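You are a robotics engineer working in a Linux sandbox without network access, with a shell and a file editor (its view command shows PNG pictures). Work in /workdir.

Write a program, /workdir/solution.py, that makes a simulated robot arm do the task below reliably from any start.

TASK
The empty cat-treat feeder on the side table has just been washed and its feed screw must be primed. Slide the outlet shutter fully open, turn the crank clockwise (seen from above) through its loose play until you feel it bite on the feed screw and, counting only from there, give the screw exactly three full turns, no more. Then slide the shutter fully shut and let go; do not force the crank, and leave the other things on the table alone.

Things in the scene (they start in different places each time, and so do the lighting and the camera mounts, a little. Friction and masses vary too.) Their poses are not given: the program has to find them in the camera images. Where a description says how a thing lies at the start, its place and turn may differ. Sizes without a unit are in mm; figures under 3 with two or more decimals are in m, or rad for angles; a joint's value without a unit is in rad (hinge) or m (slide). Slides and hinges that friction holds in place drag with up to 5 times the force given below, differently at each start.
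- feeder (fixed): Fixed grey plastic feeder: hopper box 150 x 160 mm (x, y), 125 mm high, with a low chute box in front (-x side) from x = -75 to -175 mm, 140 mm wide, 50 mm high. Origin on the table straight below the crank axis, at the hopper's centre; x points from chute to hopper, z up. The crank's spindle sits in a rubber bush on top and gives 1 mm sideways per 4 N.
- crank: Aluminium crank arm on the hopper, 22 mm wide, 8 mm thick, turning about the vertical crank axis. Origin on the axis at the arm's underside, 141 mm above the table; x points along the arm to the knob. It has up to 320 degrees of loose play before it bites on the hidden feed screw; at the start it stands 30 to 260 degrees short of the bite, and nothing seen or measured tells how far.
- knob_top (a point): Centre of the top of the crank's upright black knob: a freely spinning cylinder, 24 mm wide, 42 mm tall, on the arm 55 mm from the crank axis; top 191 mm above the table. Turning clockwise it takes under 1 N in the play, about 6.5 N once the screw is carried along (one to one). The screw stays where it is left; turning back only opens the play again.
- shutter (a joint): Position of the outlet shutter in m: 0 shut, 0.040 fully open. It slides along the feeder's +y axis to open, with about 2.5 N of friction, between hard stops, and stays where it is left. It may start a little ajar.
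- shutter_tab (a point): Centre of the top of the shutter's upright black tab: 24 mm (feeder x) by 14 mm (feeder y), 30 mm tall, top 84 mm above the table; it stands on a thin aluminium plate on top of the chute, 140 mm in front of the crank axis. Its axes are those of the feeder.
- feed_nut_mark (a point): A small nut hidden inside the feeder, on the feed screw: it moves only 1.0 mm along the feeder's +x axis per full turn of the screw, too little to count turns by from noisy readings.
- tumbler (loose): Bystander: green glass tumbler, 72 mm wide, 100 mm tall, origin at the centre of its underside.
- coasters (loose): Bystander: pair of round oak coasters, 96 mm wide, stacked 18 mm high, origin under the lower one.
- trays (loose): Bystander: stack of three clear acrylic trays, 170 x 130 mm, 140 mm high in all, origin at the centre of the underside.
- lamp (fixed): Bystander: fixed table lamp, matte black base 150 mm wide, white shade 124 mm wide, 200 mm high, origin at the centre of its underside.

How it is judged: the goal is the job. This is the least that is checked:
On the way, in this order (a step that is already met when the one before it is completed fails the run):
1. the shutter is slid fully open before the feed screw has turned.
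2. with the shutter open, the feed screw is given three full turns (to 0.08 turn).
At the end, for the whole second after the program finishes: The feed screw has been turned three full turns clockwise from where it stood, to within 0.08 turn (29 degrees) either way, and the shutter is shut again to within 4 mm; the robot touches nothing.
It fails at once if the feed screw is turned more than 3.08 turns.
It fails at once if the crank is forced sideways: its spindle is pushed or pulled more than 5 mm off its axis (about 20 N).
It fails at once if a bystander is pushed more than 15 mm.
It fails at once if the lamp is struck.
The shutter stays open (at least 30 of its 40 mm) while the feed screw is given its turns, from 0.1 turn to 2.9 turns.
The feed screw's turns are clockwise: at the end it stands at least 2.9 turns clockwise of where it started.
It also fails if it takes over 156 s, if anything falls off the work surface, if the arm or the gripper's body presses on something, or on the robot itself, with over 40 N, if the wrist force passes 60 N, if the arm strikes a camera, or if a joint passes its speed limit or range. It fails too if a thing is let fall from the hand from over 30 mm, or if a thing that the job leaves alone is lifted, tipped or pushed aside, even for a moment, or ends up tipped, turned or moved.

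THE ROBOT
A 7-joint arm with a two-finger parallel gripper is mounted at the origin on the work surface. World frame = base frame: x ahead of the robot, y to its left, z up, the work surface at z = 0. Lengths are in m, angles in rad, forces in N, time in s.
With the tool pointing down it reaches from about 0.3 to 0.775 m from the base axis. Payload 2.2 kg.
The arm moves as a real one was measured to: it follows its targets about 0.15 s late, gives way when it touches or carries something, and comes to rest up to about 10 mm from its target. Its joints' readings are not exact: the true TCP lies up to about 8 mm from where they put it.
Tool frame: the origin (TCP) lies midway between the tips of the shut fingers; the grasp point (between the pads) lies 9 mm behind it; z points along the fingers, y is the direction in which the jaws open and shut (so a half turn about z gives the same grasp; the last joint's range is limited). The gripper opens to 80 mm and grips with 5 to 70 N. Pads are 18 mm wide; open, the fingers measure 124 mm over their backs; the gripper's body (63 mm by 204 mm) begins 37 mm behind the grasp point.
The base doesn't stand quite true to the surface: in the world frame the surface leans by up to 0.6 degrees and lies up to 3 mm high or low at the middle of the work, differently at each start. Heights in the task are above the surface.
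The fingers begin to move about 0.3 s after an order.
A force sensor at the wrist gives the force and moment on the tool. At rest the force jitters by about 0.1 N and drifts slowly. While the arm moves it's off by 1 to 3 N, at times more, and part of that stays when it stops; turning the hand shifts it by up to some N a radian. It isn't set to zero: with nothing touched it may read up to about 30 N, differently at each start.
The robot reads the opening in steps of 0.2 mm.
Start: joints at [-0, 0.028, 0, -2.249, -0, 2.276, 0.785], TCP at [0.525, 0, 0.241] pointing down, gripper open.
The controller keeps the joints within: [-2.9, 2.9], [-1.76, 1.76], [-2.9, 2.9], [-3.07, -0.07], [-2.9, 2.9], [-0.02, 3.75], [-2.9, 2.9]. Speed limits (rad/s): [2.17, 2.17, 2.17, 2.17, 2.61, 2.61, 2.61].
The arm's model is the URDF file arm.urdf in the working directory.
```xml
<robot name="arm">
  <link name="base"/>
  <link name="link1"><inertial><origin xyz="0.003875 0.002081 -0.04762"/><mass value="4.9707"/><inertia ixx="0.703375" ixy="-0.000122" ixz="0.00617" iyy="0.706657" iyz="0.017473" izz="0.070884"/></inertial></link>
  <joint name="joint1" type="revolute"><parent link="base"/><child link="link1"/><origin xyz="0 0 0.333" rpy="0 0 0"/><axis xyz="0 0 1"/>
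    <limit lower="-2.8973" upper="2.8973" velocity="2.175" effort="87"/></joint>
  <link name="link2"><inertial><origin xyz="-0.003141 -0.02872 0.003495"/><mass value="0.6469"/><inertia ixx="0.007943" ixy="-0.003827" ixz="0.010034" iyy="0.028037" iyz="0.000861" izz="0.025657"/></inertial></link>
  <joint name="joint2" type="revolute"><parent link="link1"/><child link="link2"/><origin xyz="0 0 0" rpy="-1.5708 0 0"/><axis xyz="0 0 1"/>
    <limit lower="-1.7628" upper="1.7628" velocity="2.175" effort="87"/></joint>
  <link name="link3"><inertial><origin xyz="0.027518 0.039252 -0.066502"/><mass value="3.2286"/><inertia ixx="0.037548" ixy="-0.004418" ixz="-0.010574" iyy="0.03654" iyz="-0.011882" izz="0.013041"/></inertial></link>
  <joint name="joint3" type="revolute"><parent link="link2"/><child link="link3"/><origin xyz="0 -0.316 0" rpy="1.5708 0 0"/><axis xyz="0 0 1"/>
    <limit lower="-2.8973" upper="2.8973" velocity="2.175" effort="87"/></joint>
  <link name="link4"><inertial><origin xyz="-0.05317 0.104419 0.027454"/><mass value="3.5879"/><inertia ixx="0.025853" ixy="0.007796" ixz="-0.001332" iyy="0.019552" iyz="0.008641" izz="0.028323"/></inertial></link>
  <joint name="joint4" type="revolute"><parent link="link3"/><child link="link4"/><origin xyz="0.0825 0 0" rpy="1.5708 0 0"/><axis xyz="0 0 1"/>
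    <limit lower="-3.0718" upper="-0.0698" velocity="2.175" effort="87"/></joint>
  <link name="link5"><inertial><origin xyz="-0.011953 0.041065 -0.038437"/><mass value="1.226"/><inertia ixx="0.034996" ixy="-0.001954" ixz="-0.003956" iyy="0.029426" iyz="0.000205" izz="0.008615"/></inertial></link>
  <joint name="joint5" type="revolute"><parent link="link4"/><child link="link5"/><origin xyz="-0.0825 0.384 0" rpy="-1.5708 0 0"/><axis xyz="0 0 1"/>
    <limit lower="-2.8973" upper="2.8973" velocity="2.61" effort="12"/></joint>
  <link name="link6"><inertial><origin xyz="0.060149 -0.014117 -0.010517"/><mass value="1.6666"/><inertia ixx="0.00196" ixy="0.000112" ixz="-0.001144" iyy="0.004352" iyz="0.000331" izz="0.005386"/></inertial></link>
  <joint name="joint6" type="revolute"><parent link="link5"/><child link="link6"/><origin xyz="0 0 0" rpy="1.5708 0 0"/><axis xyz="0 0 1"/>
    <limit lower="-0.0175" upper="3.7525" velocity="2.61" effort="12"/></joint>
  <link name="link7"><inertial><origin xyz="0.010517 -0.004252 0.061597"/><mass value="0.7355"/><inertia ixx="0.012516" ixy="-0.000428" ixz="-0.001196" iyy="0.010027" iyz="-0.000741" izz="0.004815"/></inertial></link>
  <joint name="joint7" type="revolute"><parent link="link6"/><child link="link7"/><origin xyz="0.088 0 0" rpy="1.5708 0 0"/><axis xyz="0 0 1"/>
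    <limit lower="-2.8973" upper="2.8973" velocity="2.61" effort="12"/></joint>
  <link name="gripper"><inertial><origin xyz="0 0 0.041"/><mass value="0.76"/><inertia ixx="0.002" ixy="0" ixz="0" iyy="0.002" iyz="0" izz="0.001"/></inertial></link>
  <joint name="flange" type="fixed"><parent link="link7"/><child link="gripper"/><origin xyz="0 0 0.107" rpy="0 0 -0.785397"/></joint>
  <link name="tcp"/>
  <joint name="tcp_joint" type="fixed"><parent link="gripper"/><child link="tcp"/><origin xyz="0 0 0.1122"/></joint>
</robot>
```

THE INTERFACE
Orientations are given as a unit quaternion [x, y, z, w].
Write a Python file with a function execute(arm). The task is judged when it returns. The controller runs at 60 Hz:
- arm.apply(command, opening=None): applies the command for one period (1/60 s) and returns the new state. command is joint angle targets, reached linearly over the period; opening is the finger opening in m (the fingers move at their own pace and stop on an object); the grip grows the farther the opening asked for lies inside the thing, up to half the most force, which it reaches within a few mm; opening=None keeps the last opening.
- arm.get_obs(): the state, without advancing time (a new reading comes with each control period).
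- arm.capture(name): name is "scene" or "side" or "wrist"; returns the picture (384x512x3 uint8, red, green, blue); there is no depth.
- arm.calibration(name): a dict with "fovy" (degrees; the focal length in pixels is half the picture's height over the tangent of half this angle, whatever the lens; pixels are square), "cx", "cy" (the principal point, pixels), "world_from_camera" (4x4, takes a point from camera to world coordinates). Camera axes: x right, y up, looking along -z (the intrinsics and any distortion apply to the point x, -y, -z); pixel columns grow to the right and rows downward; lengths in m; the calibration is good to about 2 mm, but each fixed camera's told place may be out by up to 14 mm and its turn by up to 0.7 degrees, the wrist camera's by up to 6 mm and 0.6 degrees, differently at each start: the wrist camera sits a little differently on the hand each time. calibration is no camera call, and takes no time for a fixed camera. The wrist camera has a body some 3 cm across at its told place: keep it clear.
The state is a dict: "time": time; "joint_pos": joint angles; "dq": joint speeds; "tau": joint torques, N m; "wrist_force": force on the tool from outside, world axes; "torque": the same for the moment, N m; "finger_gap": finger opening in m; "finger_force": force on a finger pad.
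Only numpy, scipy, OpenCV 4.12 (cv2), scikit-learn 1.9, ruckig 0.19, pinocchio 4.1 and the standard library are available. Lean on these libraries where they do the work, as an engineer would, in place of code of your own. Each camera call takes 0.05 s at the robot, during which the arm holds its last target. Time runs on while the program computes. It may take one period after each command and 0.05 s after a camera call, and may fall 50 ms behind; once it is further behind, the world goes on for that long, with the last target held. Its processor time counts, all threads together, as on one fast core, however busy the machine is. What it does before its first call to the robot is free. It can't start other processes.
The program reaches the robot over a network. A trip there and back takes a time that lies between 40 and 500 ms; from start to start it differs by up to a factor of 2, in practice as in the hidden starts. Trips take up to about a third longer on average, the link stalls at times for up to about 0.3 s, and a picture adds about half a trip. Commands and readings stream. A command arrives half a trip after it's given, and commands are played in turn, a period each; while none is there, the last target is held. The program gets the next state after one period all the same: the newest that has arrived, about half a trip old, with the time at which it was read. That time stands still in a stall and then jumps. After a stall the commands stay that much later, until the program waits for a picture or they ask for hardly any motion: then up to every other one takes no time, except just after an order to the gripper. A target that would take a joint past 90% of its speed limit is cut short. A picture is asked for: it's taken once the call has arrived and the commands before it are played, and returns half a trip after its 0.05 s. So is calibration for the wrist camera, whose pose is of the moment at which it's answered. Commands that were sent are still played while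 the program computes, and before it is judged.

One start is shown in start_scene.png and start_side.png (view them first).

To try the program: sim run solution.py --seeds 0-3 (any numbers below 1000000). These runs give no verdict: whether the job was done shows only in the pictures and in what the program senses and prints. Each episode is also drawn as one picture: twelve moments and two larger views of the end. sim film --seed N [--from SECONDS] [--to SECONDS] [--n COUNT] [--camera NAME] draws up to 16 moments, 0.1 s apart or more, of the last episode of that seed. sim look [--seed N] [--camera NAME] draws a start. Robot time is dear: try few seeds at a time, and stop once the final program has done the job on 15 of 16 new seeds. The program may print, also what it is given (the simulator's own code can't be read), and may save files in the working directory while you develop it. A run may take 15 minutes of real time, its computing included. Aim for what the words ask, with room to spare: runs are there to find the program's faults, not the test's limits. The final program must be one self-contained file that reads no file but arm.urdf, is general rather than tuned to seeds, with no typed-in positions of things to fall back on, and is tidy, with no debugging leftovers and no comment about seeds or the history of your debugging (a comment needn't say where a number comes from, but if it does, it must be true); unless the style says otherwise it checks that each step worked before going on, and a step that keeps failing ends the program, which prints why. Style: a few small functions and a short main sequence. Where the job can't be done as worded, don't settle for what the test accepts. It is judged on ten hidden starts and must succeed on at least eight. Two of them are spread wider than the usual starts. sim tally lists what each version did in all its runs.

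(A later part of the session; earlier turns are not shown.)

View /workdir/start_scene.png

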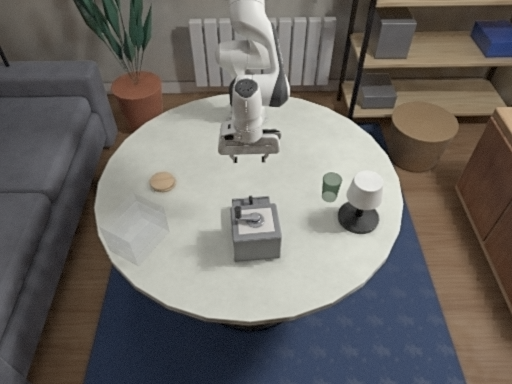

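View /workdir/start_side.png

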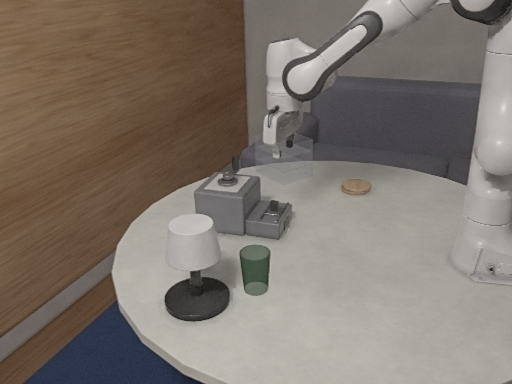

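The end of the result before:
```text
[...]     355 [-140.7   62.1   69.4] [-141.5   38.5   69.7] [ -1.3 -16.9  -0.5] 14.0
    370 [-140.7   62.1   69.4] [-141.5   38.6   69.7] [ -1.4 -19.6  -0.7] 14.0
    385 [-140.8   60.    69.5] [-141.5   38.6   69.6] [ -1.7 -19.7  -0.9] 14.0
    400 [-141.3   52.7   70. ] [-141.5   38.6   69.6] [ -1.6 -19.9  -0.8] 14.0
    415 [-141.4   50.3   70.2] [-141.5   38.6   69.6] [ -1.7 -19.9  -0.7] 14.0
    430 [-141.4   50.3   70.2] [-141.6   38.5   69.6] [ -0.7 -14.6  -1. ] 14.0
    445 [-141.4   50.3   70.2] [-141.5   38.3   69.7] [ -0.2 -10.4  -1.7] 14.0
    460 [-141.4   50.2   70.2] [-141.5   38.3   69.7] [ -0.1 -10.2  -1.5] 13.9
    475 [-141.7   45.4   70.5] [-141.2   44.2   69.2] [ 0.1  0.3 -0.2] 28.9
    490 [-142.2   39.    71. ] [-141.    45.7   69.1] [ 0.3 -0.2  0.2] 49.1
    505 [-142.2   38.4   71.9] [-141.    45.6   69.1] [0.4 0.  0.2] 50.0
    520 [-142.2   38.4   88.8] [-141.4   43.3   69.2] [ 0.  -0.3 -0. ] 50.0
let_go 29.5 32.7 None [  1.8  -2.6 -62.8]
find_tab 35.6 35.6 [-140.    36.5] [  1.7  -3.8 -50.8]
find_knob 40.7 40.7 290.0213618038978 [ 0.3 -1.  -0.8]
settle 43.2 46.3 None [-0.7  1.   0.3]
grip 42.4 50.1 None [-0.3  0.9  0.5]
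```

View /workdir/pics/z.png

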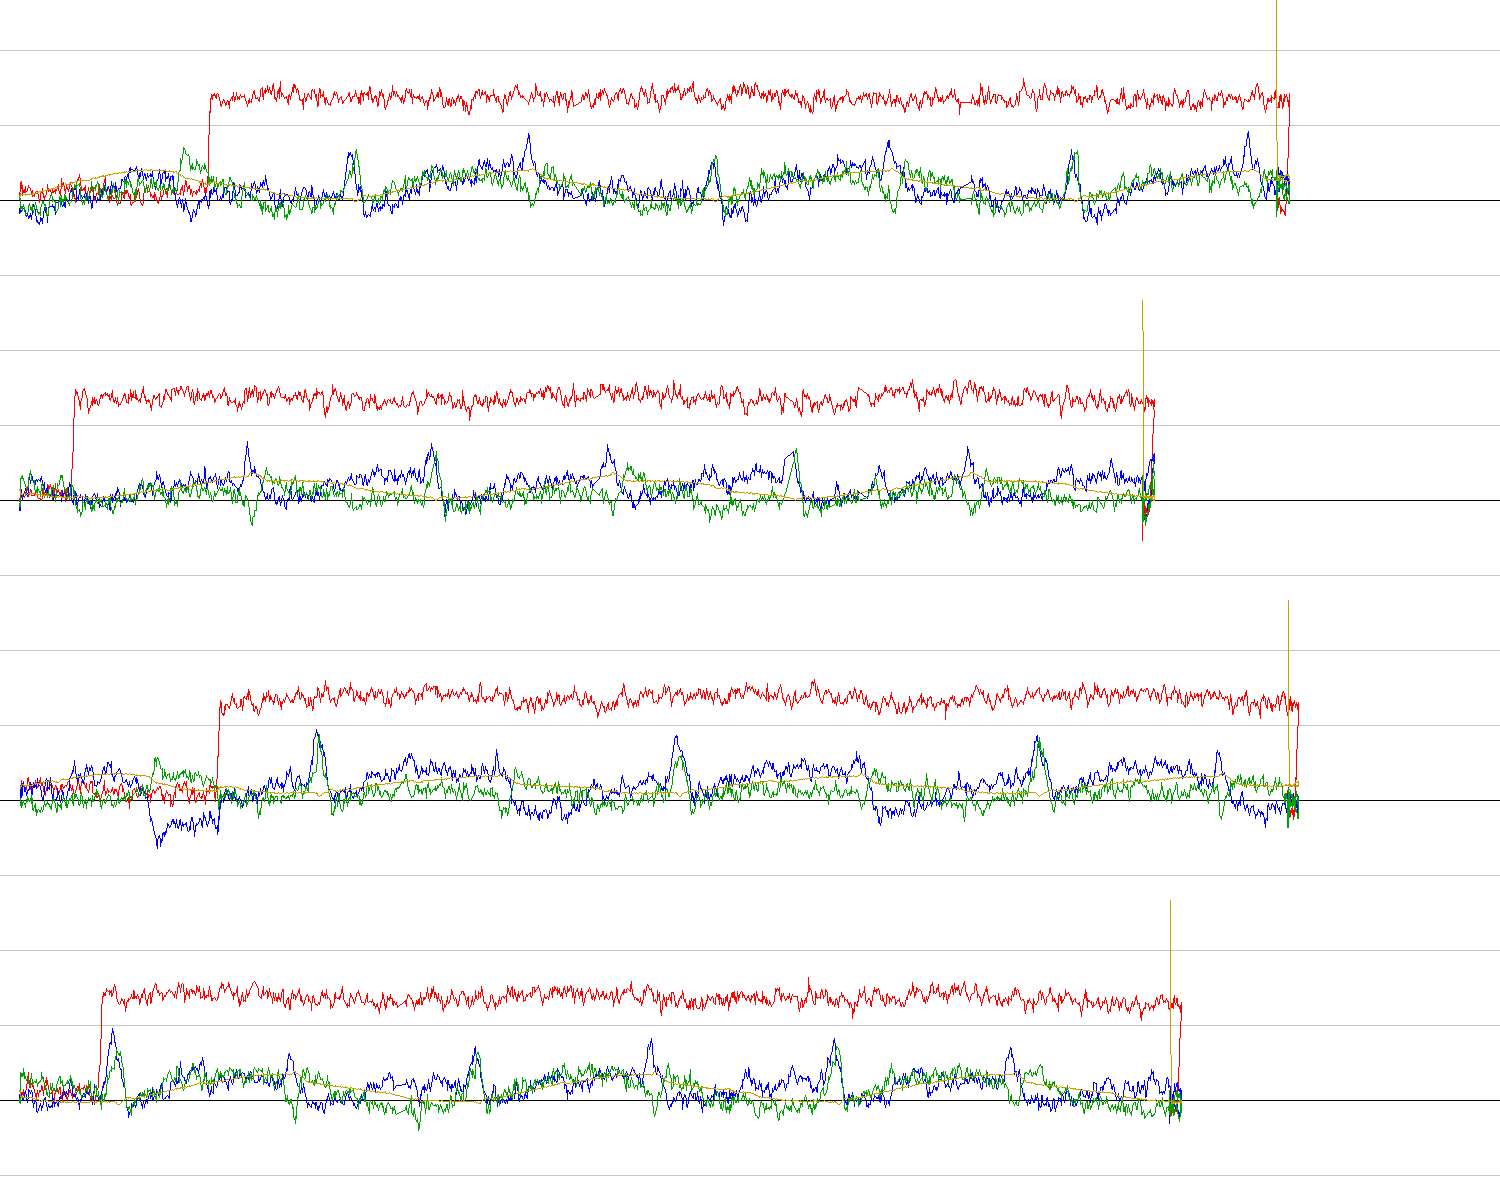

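```bash
cd /workdir; python3 an.py 6 >/dev/null
```

View /workdir/pics/z.png

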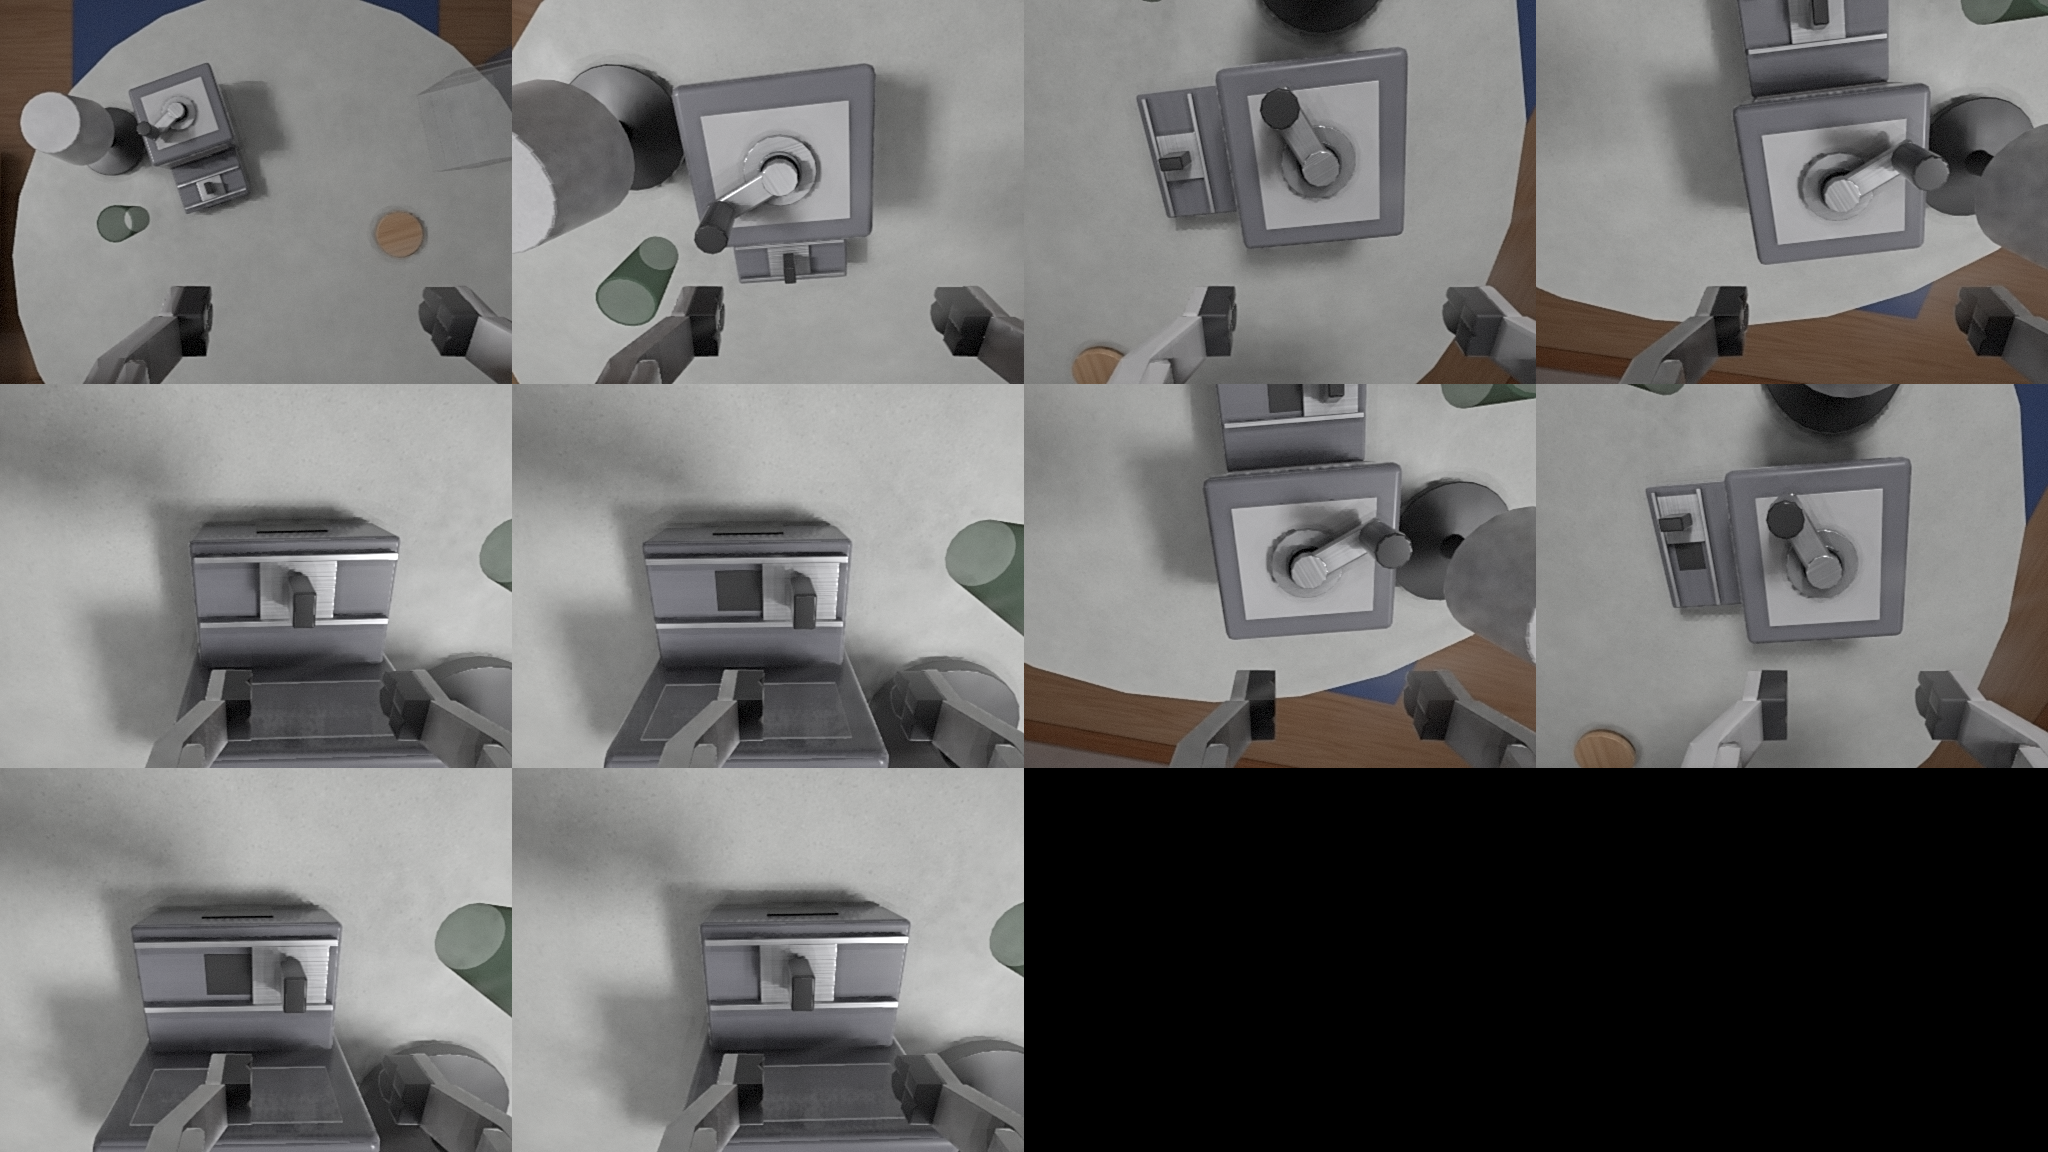

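```bash
cd /workdir; python3 - <<'E'
s=open('solution.py').read()
s=s.replace("[180, 90]), feeder)","[180, 0, 90]), feeder)").replace("np.mgrid[-0.005:0.0051:0.001,","np.mgrid[-0.008:0.0081:0.001,")
s=s.replace('''    def grip(self, point, width):''','''    def grip(self, point, width):''')
s=s.replace('''SLIDE_SPEED, CRANK_SPEED = 0.012, np.radians(45)            # m/s, rad/s
BUMP_FORCE, SLIDE_FORCE_LIMIT, CRANK_FORCE_LIMIT = 8, 28, 16   # N''','''SLIDE_SPEED, CRANK_SPEED = 0.012, np.radians(45)  # m/s, rad/s
BUMP_FORCE, SLIDE_FORCE_LIMIT, CRANK_FORCE_LIMIT = 8, 28, 15  # N''')
open('solution.py','w').write(s)
E
sed -i 's/P\[p-2:p\]/P[p-2:p]/' off.py; python3 off.py 4 5 6 7 | grep tab; awk 'length>112' solution.py; sed -n '1,50p;120,215p;395,560p' solution.py; sim run solution.py --seeds 1000-1003
```

```text
   tab [-143.     6.5] 0.75 0.27   tab [-142.   39.] 0.81 0.25   knob 149.0 0.9 0.44   tab [-142.   39.] 0.8 0.26   tab [-143.   -1.] 0.78 0.26
   tab [-145.    4.] 0.63 0.37   tab [-144.    37.5] 0.69 0.34   knob 247.5 0.97 0.42   tab [-144.    37.5] 0.68 0.3   tab [-145.    -2.5] 0.66 0.38
   tab [-141.    6.] 0.82 0.4   tab [-141.    39.5] 0.84 0.33   knob 136.0 0.63 0.43   tab [-140.    39.5] 0.83 0.33   tab [-141.    -0.5] 0.84 0.42
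   tab [-140.    -1.5] 0.86 0.46   tab [-140.    36.5] 0.86 0.34   knob 290.0 0.96 0.38   tab [-140.   37.] 0.87 0.34   tab [-139.    -3.5] 0.82 0.43
"""Prime the treat feeder: open the shutter, give the feed screw three turns, shut the shutter."""
from typing import NamedTuple

import cv2
import numpy as np
import pinocchio as pin
from scipy.ndimage import gaussian_filter1d, map_coordinates
from scipy.optimize import least_squares

DT = 1 / 60
TURN = 2 * np.pi
UP = np.array([0.0, 0.0, 1.0])
ATTEMPTS = 3
EDGE_SAMPLES = 20  # per side of the lid

# The feeder, in its own frame (m). The lid (the pale panel on the hopper) and the shutter's
# plate and rails were measured in pictures.
LID_HALF, LID_Z = (0.0503, 0.0579), 0.126
HOPPER_HALF = (0.075, 0.080)
PLATE_HALF = (0.020, 0.025)
RAIL_XS, RAIL_Z = (-0.164, -0.117), 0.057
TAB_HALF, TAB_X, TAB_FOOT, TAB_TOP = (0.012, 0.007), -0.140, 0.054, 0.084
SHUT, OPEN = 0.0, 0.040
SHUTTER_FRICTION_MAX = 12.5  # N
CRANK_RADIUS, KNOB_RADIUS, KNOB_TOP = 0.055, 0.012, 0.191
SCREW_TURNS = 3

# Heights of the fingertips. The grips are high, so that the gripper's body passes over a
# tumbler next to the tab and over a lamp next to the knob.
TAB_GRIP_Z, TAB_LOOK_Z, KNOB_GRIP_Z, CLEAR_Z = 0.068, 0.150, 0.172, 0.280
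JAWS_APART = 0.050

SLIDE_SPEED, CRANK_SPEED = 0.012, np.radians(45)  # m/s, rad/s
BUMP_FORCE, SLIDE_FORCE_LIMIT, CRANK_FORCE_LIMIT = 8, 28, 15  # N

# The arm behaves as a joint spring plus a spring at the flange, held back by joint friction.
JOINT_SPRING = np.diag([40.0, 30, 50, 25, 35, 25, 10])
FLANGE_SPRING = np.diag([750.0, 750, 750, 15, 15, 15])
JOINT_FRICTION = np.array([0.6, 1.25, 0.52, 0.6, 0.52, 0.75, 0.3])   # N m, measured
JOINT_BIAS = np.array([-0.22, -1.3, -0.06, 0.36, -0.32, 0.27, 0.0])  # N m, measured
LATENCY = 0.9  # s from a command until its effect shows in the readings, at most
Q_POSTURE = np.array([0, 0.028, 0, -2.249, 0, 2.276, 0.785])
Q_LOW = np.array([-2.84, -1.7, -2.84, -3.03, -2.84, 0.05, -2.84])
Q_HIGH = np.array([2.84, 1.7, 2.84, -0.15, 2.84, 3.68, 2.84])

MODEL = pin.buildModelFromUrdf("arm.urdf")
DATA = MODEL.createData()
TCP, FLANGE = MODEL.getFrameId("tcp"), MODEL.getFrameId("gripper")


    return ik(point, rotation, guess)


def ease(seconds):
    u = np.linspace(0, 1, int(seconds / DT) + 2)[1:]
    return u ** 3 * (10 - 15 * u + 6 * u ** 2)


class Robot:
    """Streams targets to the arm, making up for its joint friction."""

    def __init__(self, arm):
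        self.arm = arm
        self.state = arm.get_obs()
        self.q = np.array(self.state["joint_pos"])
        self.heading = np.zeros(7)
        self.trim = np.zeros(3)
        self.force_zero = np.array(self.state["wrist_force"])
        self.rotation = fk(self.q).rotation
        self.target = self.position

    @property
    def position(self):
        return fk(self.state["joint_pos"]).translation

    @property
    def force(self):
        return self.state["wrist_force"] - self.force_zero

    def step(self, q, opening=None):
        if np.any(q < Q_LOW) or np.any(q > Q_HIGH):
            raise Failure("the move is out of the joints' range")
        self.heading = np.clip(self.heading + (q - self.q) / 0.001, -1, 1)
        self.q = q
        flange = jacobian(q, FLANGE)
        stiffness = JOINT_SPRING + flange.T @ FLANGE_SPRING @ flange
        lead = np.linalg.solve(stiffness, JOINT_BIAS + JOINT_FRICTION * self.heading)
        self.state = self.arm.apply(q + lead, opening)

    def aim(self, point):
        self.target = point
        self.step(ik(point + self.trim, self.rotation, self.q))

    def hold(self, seconds, opening=None):
        for _ in range(round(seconds / DT)):
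            self.step(self.q, opening)

    def travel(self, point, rotation):
        """Free move in joint space, for use above everything on the table."""
        start, goal = self.q, posture(point, rotation)
        pace = np.array([0.7, 0.7, 0.7, 0.7, 1.0, 1.0, 1.4])
        for u in ease(0.7 + np.max(np.abs(goal - start) / pace)):
            self.step(start + u * (goal - start))
        self.target, self.rotation, self.trim = point, rotation, np.zeros(3)

    def line(self, point, speed=0.12, force_limit=np.inf):
        """Straight move, slowed down where it takes much turning of the joints."""
        start, path = self.target, [self.q]
        for waypoint in np.linspace(start, point, 21)[1:]:
            path.append(ik(waypoint + self.trim, self.rotation, path[-1]))
        turning = 20 * np.abs(np.diff(path, axis=0)).max()
        for u in ease(0.4 + max(np.linalg.norm(point - start) / speed, turning / 0.7)):
            self.aim(start + u * (point - start))
            if np.linalg.norm(self.force) > force_limit:
                raise Miss("the hand bumped into something")

    def settle(self):
        """Trim the command until the hand rests on its target, then zero the force sensor."""
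        self.hold(LATENCY)
        for _ in range(3):
            error, start = self.target - self.position, self.trim
            if np.linalg.norm(error) < 0.0015:
                break
            for u in ease(0.2):
                self.trim = start + u * error
                self.aim(self.target)
            self.hold(LATENCY)
        self.force_zero = np.array(self.state["wrist_force"])

    def grip(self, point, width):
        """Come down on a part from just above it and close the fingers on it."""
        self.line(point + 0.030 * UP)
        self.settle()
        self.line(point, speed=0.025, force_limit=BUMP_FORCE)
        self.hold(0.6)
        if np.linalg.norm(self.force) > BUMP_FORCE:
            raise Miss("the fingers landed on something")
        self.hold(1.6, opening=0.0)
        if abs(self.state["finger_gap"] - width) > 0.004:
            raise Miss(f"the fingers closed to {1000 * self.state['finger_gap']:.0f} mm")

    def let_go(self, height):
        """Ease the load without reversing it, open the fingers around the part and rise."""
        held = self.position
        self.line((self.target + held) / 2, speed=0.04)
        self.hold(0.7, opening=JAWS_APART)
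    scores = np.mean(scores, axis=0)
    if scores.max() < 0.35:
        raise Miss("the crank's knob was not seen")
    return angles[scores.argmax()]


# ---------------------------------------------------------------- steps of the job

def look_around(robot, point, degrees):
    """Pictures from one point, with the hand turned different ways."""
    pictures = []
    for turn in np.radians(degrees):
        robot.travel(point, hand_down(bearing(point) + turn))
        pictures.append(robot.picture())
    return pictures


def survey(robot):
    """Spot the feeder from high up, then measure it closely with the hand turned three ways."""
    robot.travel(np.array([0.50, 0.0, 0.55]), hand_down(0, tilt=np.radians(21)))
    overview = robot.picture()
    told = told_camera(robot, overview)
    below = told.pose(overview).translation
    x, y, yaw = match_lid(told, overview, below, 0.33, 0.003, np.radians(np.arange(0, 180, 3)))
    pictures = look_around(robot, np.array([x, y, CLEAR_Z]), [0, 90, 180])
    return locate_feeder(told, [overview, *pictures], x, y, yaw)


def tab_rotation(feeder):
    """Jaws along the slide, with the wrist camera kept away from the crank."""
    yaw = bearing(feeder.rotation[:, 0])
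    reversed_hand = hand_down(yaw + np.pi)
    if abs(posture(place(feeder, [TAB_X, SHUT, TAB_GRIP_Z]), reversed_hand)[6]) < Q_HIGH[6] - 0.09:
        return reversed_hand
    return hand_down(yaw, tilt=np.radians(22))


def push_to_stop(robot, direction, distance):
    """Drag the held tab until the force rises above its friction near the expected stop.
    Returns how far it went."""
    start, friction = robot.position, [SHUTTER_FRICTION_MAX]
    for _ in range(int((distance + 0.055) / SLIDE_SPEED / DT)):
        robot.aim(robot.target + SLIDE_SPEED * DT * direction)
        drag, moved = -robot.force @ direction, (robot.position - start) @ direction
        if np.linalg.norm(robot.force) > SLIDE_FORCE_LIMIT:
            break
        if 0.004 < moved < distance - 0.007:
            friction.append(drag)
        if moved >= distance - 0.007 and drag > np.median(friction) + 4:
            robot.hold(LATENCY)
            return (robot.position - start) @ direction
    raise Miss("the shutter's stop was not felt where it should be")


def slide_shutter(robot, feeder, camera, goal):
    """Slide the shutter to its stop at `goal` and check in a picture that it stayed there."""
    rotation, way = tab_rotation(feeder), np.sign(goal - OPEN / 2)
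    robot.hold(DT, opening=JAWS_APART)
    robot.travel(place(feeder, [TAB_X, OPEN - goal, CLEAR_Z]), rotation)
    try:
        robot.line(place(feeder, [TAB_X, OPEN - goal, TAB_LOOK_Z]))
        x, y = find_tab(camera, robot.picture(), feeder)
        robot.grip(place(feeder, [x, y, TAB_GRIP_Z]), 2 * TAB_HALF[1])
        stop = y + way * push_to_stop(robot, way * feeder.rotation[:, 1], way * (goal - y))
    finally:
        robot.let_go(TAB_LOOK_Z)
        picture = robot.picture()
        robot.line(np.r_[robot.target[:2], CLEAR_Z])
    _, y = find_tab(camera, picture, feeder)
    if way * (goal - y) > 0.002 and way * (stop - y) > 0.003:
        raise Miss(f"the shutter is seen at {1000 * y:.0f} mm, short of its stop")
    print(f"shutter at its stop: felt at {1000 * stop:.1f} mm, seen at {1000 * y:.1f} mm")


def take_knob(robot, feeder, camera):
    """Grip the knob; returns the crank's bearing."""
    axis = feeder.translation
    angle = find_knob(camera, look_around(robot, axis + CLEAR_Z * UP, [180, 0, 90]), feeder)
    knob = axis + CRANK_RADIUS * unit(angle)
    robot.line(knob + (KNOB_TOP + 0.05) * UP)
    try:
        robot.grip(knob + KNOB_GRIP_Z * UP, 2 * KNOB_RADIUS)
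    except Miss:
        robot.let_go(CLEAR_Z)
        raise
    return angle


class Crank:
    """The held crank. Angles are clockwise from where it was gripped."""

    def __init__(self, robot, start):
        self.robot, self.start = robot, start
        self.centre = robot.target - CRANK_RADIUS * unit(start)
        self.commanded = self.angle = 0.0
        self.angles, self.drags = [], []

    def feel(self):
        robot = self.robot
        heading = bearing(robot.position - self.centre)
        self.angle += (self.start - heading - self.angle + np.pi) % TURN - np.pi
        self.angles.append(self.angle)
        self.drags.append(robot.force @ unit(heading + TURN / 4))
        if np.linalg.norm(robot.force[:2]) > CRANK_FORCE_LIMIT:
            raise Failure("the crank resists too much")
        if abs(robot.state["finger_gap"] - 2 * KNOB_RADIUS) > 0.005:
            raise Failure("the knob slipped from the fingers")

    def turn_to(self, goal):
        steps = int(abs(goal - self.commanded) / CRANK_SPEED / DT) + 1
        path = np.r_[np.full(30, self.commanded), np.linspace(self.commanded, goal, steps),
                     np.full(30 + int(LATENCY / DT), goal)]
        for angle in gaussian_filter1d(path, 7, mode="nearest"):
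            self.robot.aim(self.centre + CRANK_RADIUS * unit(self.start - angle))
            self.feel()
        self.commanded = goal

    def bite(self):
        """Where the drag stepped up in the first turn. The second turn, all under load, is the
        reference: that cancels the force errors that depend on the hand's place and motion."""
        angles = np.maximum.accumulate(self.angles)
        grid = np.radians(np.arange(8, 320))
        drags = gaussian_filter1d(self.drags, 2)
        slack = np.interp(grid + TURN, angles, drags) - np.interp(grid, angles, drags)
        splits = np.arange(8, len(grid) - 30)
        split = min(splits, key=lambda n: n * slack[:n].var() + np.sum(slack[n:] ** 2))
        rise = slack[:split].mean() - slack[split:].mean()
        if rise < 2:
            raise Failure("no bite was felt")
        print(f"bite felt after {np.degrees(grid[split]):.0f} degrees: {rise:.1f} N more drag")
        return grid[split]


def prime_screw(robot, start):
    """Turn the held crank through its play and on until the screw has had its turns."""
    crank = Crank(robot, start)
    try:
        crank.turn_to(2 * TURN)
        bite = crank.bite()
        goal = bite + SCREW_TURNS * TURN
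        crank.turn_to(goal)
        for _ in range(ATTEMPTS):
            if goal - crank.angle > np.radians(3):
                crank.turn_to(crank.commanded + goal - crank.angle)
        turns = (max(crank.angles) - bite) / TURN
        if abs(turns - SCREW_TURNS) > 0.04:
            raise Failure(f"the screw was given {turns:.2f} turns")
        print(f"screw given {turns:.3f} turns")
        crank.turn_to(crank.angle - np.radians(12))  # into the play, so letting go moves nothing
    finally:
        robot.let_go(CLEAR_Z)


def attempt(step, *args):
    for _ in range(ATTEMPTS):
        try:
            return step(*args)
        except Miss as miss:
            print(f"{step.__name__}: {miss}")
    raise Failure(f"{step.__name__} failed {ATTEMPTS} times")


def execute(arm):
    robot = Robot(arm)
    try:
        feeder, camera = attempt(survey, robot)
seed 1000: ran (116.57 s, 0.49 s of it while the program computed)
  peaks (forces smoothed over 0.04 s; joint_speed as a share of its limit): {'wrist_N': 17.11, 'joint_speed': 0.76}
  printed:
    shutter at its stop: felt at 40.0 mm, seen at 39.0 mm
    bite felt after 138 degrees: 6.2 N more drag
    screw given 3.000 turns
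    shutter at its stop: felt at -0.7 mm, seen at -0.5 mm
    feeder primed
seed 1001: ran (120.2 s, 0.57 s of it while the program computed)
  peaks (forces smoothed over 0.04 s; joint_speed as a share of its limit): {'wrist_N': 15.65, 'joint_speed': 0.76}
  printed:
    shutter at its stop: felt at 40.3 mm, seen at 39.0 mm
    bite felt after 226 degrees: 6.1 N more drag
    screw given 2.999 turns
    shutter at its stop: felt at -1.9 mm, seen at -1.5 mm
    feeder primed
seed 1002: ran (118.32 s, 0.53 s of it while the program computed)
  peaks (forces smoothed over 0.04 s; joint_speed as a share of its limit): {'wrist_N': 21.69, 'joint_speed': 0.76}
  printed:
    shutter at its stop: felt at 39.3 mm, seen at 38.5 mm
    bite felt after 70 degrees: 6.0 N more drag
    screw given 3.000 turns
    shutter at its stop: felt at -3.3 mm, seen at -2.0 mm
    feeder primed
seed 1003: ran (116.23 s, 0.53 s of it while the program computed)
  peaks (forces smoothed over 0.04 s; joint_speed as a share of its limit): {'wrist_N': 20.39, 'joint_speed': 0.76}
  printed:
    shutter at its stop: felt at 42.0 mm, seen at 41.0 mm
    bite felt after 41 degrees: 5.9 N more drag
    screw given 3.001 turns
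    shutter at its stop: felt at -0.2 mm, seen at 0.5 mm
    feeder primed
seed 1000 drawn, picture: /workdir/pics/film_22_1000.png
seed 1001 drawn, picture: /workdir/pics/film_22_1001.png
seed 1002 drawn, picture: /workdir/pics/film_22_1002.png
seed 1003 drawn, picture: /workdir/pics/film_22_1003.png
4 run
```

```bash
cd /workdir; sim run solution.py --seeds 1004-1009 | grep -v drawn
```

```bash
cd /workdir; sim run solution.py --seeds 1010-1015 | grep -v drawn; sim tally; python3 - <<'E'
import cv2,glob,numpy as np
T=[];U=[]
for s in range(1000,1016):
    im=cv2.imread(glob.glob(f'pics/film_*_{s}.png')[0])
    a=im[675:1125,100:500];b=np.vstack([im[30:180,50:250],im[480:630,950:1150],np.zeros((150,200,3),'u1')])
    T.append(cv2.putText(np.hstack([a,b]),str(s),(410,400),0,1,(0,0,255),2))
cv2.imwrite('pics/z.png',cv2.resize(np.vstack([np.hstack(T[i:i+4]) for i in range(0,16,4)]),None,fx=.83,fy=.83,interpolation=cv2.INTER_AREA))
E
```

View /workdir/pics/z.png

```text
seed 1004: ran (120.17 s, 0.54 s of it while the program computed)
  peaks (forces smoothed over 0.04 s; joint_speed as a share of its limit): {'wrist_N': 16.82, 'joint_speed': 0.76}
  printed:
    shutter at its stop: felt at 41.5 mm, seen at 40.5 mm
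    bite felt after 203 degrees: 6.1 N more drag
    screw given 3.000 turns
    shutter at its stop: felt at -0.7 mm, seen at 0.5 mm
    feeder primed
seed 1005: ran (122.34 s, 0.55 s of it while the program computed)
  peaks (forces smoothed over 0.04 s; joint_speed as a share of its limit): {'wrist_N': 21.97, 'joint_speed': 0.76}
  printed:
    shutter at its stop: felt at 40.9 mm, seen at 39.5 mm
    bite felt after 99 degrees: 6.4 N more drag
    screw given 3.003 turns
    shutter at its stop: felt at -2.0 mm, seen at -1.0 mm
    feeder primed
seed 1006: ran (115.82 s, 0.54 s of it while the program computed)
  peaks (forces smoothed over 0.04 s; joint_speed as a share of its limit): {'wrist_N': 17.83, 'joint_speed': 0.76}
  printed:
    shutter at its stop: felt at 40.8 mm, seen at 40.0 mm
    bite felt after 106 degrees: 6.1 N more drag
    screw given 3.000 turns
    shutter at its stop: felt at -1.0 mm, seen at -0.5 mm
    feeder primed
seed 1007: ran (121.4 s, 0.51 s of it while the program computed)
  peaks (forces smoothed over 0.04 s; joint_speed as a share of its limit): {'wrist_N': 19.69, 'joint_speed': 0.76}
  printed:
    shutter at its stop: felt at 39.5 mm, seen at 38.5 mm
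    bite felt after 180 degrees: 6.3 N more drag
    screw given 3.001 turns
    shutter at its stop: felt at -1.8 mm, seen at -1.5 mm
    feeder primed
seed 1008: ran (118.0 s, 0.55 s of it while the program computed)
  peaks (forces smoothed over 0.04 s; joint_speed as a share of its limit): {'wrist_N': 24.33, 'joint_speed': 0.76}
  printed:
    shutter at its stop: felt at 41.0 mm, seen at 40.5 mm
    bite felt after 200 degrees: 5.9 N more drag
    screw given 3.000 turns
    shutter at its stop: felt at -0.3 mm, seen at 0.5 mm
    feeder primed
seed 1009: ran (119.93 s, 0.55 s of it while the program computed)
  peaks (forces smoothed over 0.04 s; joint_speed as a share of its limit): {'wrist_N': 15.19, 'joint_speed': 0.76}
  printed:
    shutter at its stop: felt at 41.4 mm, seen at 40.5 mm
    bite felt after 257 degrees: 6.0 N more drag
    screw given 2.999 turns
    shutter at its stop: felt at -0.7 mm, seen at 0.0 mm
    feeder primed
6 run
```

```text
seed 1010: ran (122.64 s, 0.53 s of it while the program computed)
  peaks (forces smoothed over 0.04 s; joint_speed as a share of its limit): {'wrist_N': 22.52, 'joint_speed': 0.76}
  printed:
    shutter at its stop: felt at 40.2 mm, seen at 39.5 mm
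    bite felt after 244 degrees: 6.0 N more drag
    screw given 3.000 turns
    shutter at its stop: felt at -1.7 mm, seen at -1.0 mm
    feeder primed
seed 1011: ran (112.82 s, 0.53 s of it while the program computed)
  peaks (forces smoothed over 0.04 s; joint_speed as a share of its limit): {'wrist_N': 19.48, 'joint_speed': 0.76}
  printed:
    shutter at its stop: felt at 40.7 mm, seen at 40.5 mm
    bite felt after 35 degrees: 5.4 N more drag
    screw given 3.000 turns
    shutter at its stop: felt at -0.5 mm, seen at 0.0 mm
    feeder primed
seed 1012: ran (114.16 s, 0.54 s of it while the program computed)
  peaks (forces smoothed over 0.04 s; joint_speed as a share of its limit): {'wrist_N': 20.14, 'joint_speed': 0.75}
  printed:
    shutter at its stop: felt at 39.4 mm, seen at 38.0 mm
    bite felt after 35 degrees: 5.5 N more drag
    screw given 3.000 turns
    shutter at its stop: felt at -3.1 mm, seen at -2.5 mm
    feeder primed
seed 1013: ran (122.37 s, 0.54 s of it while the program computed)
  peaks (forces smoothed over 0.04 s; joint_speed as a share of its limit): {'wrist_N': 20.37, 'joint_speed': 0.76}
  printed:
    shutter at its stop: felt at 40.1 mm, seen at 39.0 mm
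    bite felt after 88 degrees: 6.3 N more drag
    screw given 3.000 turns
    shutter at its stop: felt at -2.2 mm, seen at -1.5 mm
    feeder primed
seed 1014: ran (118.21 s, 0.48 s of it while the program computed)
  peaks (forces smoothed over 0.04 s; joint_speed as a share of its limit): {'wrist_N': 24.92, 'joint_speed': 0.76}
  printed:
    shutter at its stop: felt at 40.9 mm, seen at 40.5 mm
    bite felt after 129 degrees: 6.4 N more drag
    screw given 2.999 turns
    shutter at its stop: felt at -0.2 mm, seen at 0.0 mm
    feeder primed
seed 1015: ran (120.38 s, 0.53 s of it while the program computed)
  peaks (forces smoothed over 0.04 s; joint_speed as a share of its limit): {'wrist_N': 20.34, 'joint_speed': 0.75}
  printed:
    shutter at its stop: felt at 39.5 mm, seen at 38.5 mm
    bite felt after 192 degrees: 6.3 N more drag
    screw given 2.999 turns
    shutter at its stop: felt at -1.9 mm, seen at -1.5 mm
    feeder primed
6 run
version 1, probe.py: 2 runs, on seeds 0-1; peak wrist force 1 N, highest fall 0 mm, largest shift of a thing to be left alone 0 mm
version 2, probe.py: 6 runs, on seeds 2-7; peak wrist force 4 N, highest fall 0 mm, largest shift of a thing to be left alone 0 mm
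version 3, dev.py: 1 runs, on seeds 3; peak wrist force 23 N, highest fall 0 mm, largest shift of a thing to be left alone 0 mm
version 4, dev.py: 1 runs, on seeds 3; peak wrist force 21 N, highest fall 0 mm, largest shift of a thing to be left alone 0 mm
version 5, dev.py: 2 runs, on seeds 44,124; peak wrist force 26 N, highest fall 0 mm, largest shift of a thing to be left alone 0 mm
version 6, probe.py: 2 runs, on seeds 4,6; peak wrist force 8 N, highest fall 0 mm, largest shift of a thing to be left alone 0 mm
version 7, dev.py: 4 runs, on seeds 12,19,70,84; peak wrist force 20 N, highest fall 0 mm, largest shift of a thing to be left alone 0 mm
version 8, solution.py as it stands: 16 runs, on seeds 1000-1015; peak wrist force 25 N, highest fall 0 mm, largest shift of a thing to be left alone 0 mm
```

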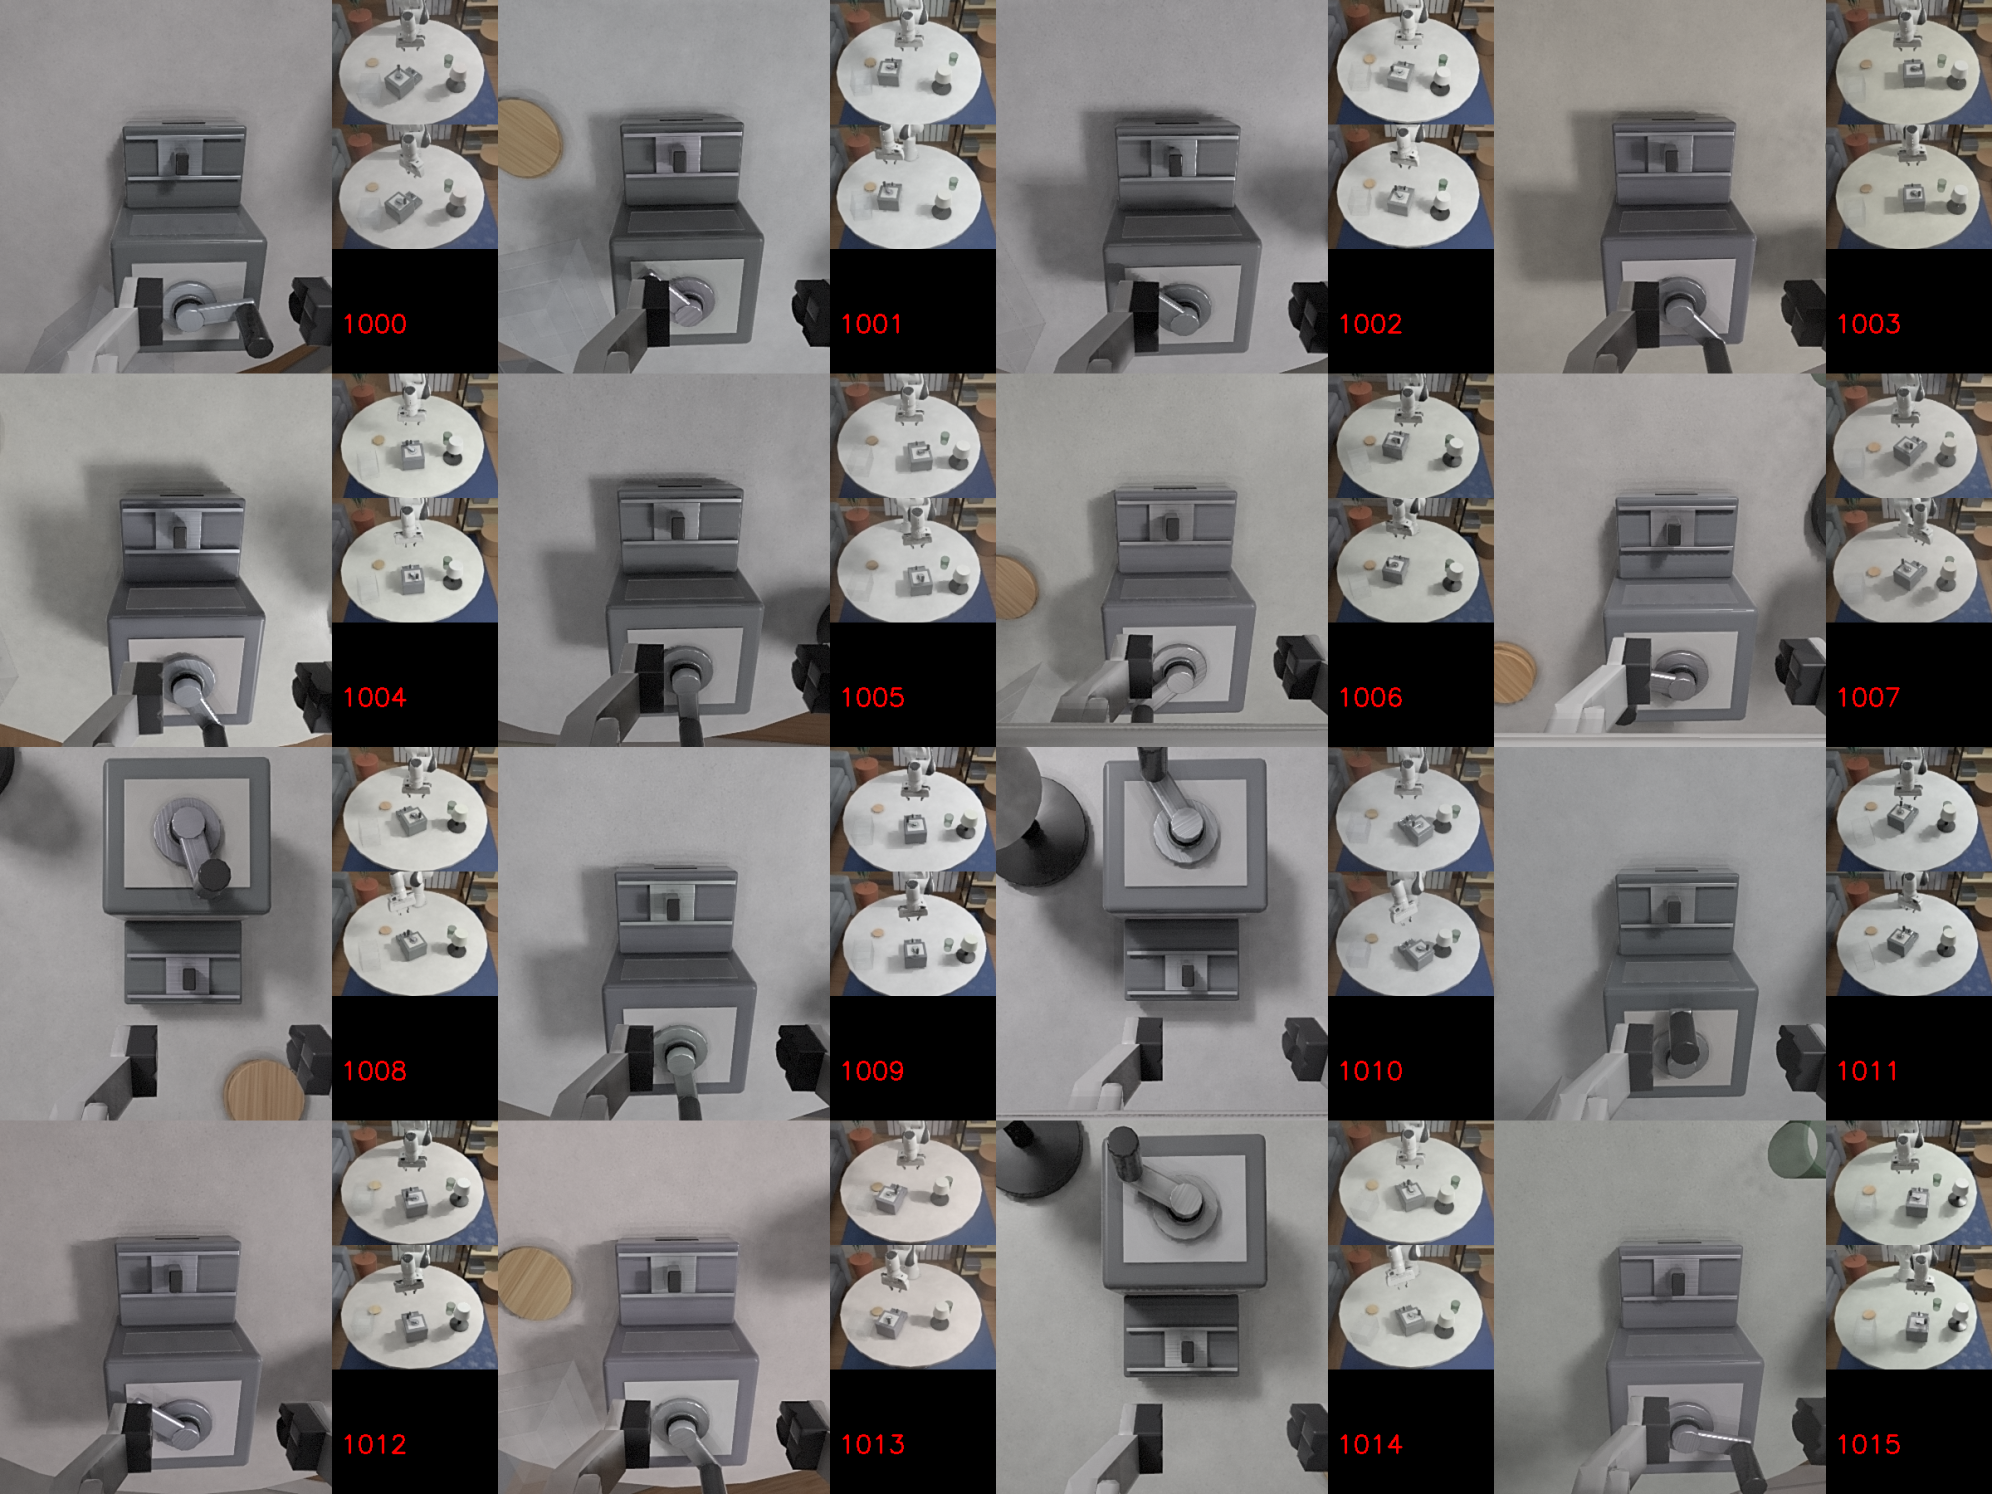

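```bash
cd /workdir; rm -rf d __pycache__ a.py an.py base.py dbg*.py dev.py fit.py ikt.py lay.py off.py probe.py tail.py v.py; ls; grep -nE "open\(|seed|pickle" solution.py; tail -14 solution.py
```

```text
arm.urdf
pics
solution.py
start_scene.png
start_side.png


def execute(arm):
    robot = Robot(arm)
    try:
        feeder, camera = attempt(survey, robot)
        attempt(slide_shutter, robot, feeder, camera, OPEN)
        crank_bearing = attempt(take_knob, robot, feeder, camera)
        prime_screw(robot, crank_bearing)
        attempt(slide_shutter, robot, feeder, camera, SHUT)
        print("feeder primed")
    except Failure as failure:
        print(f"stopped: {failure}")
    robot.hold(0.5)
```

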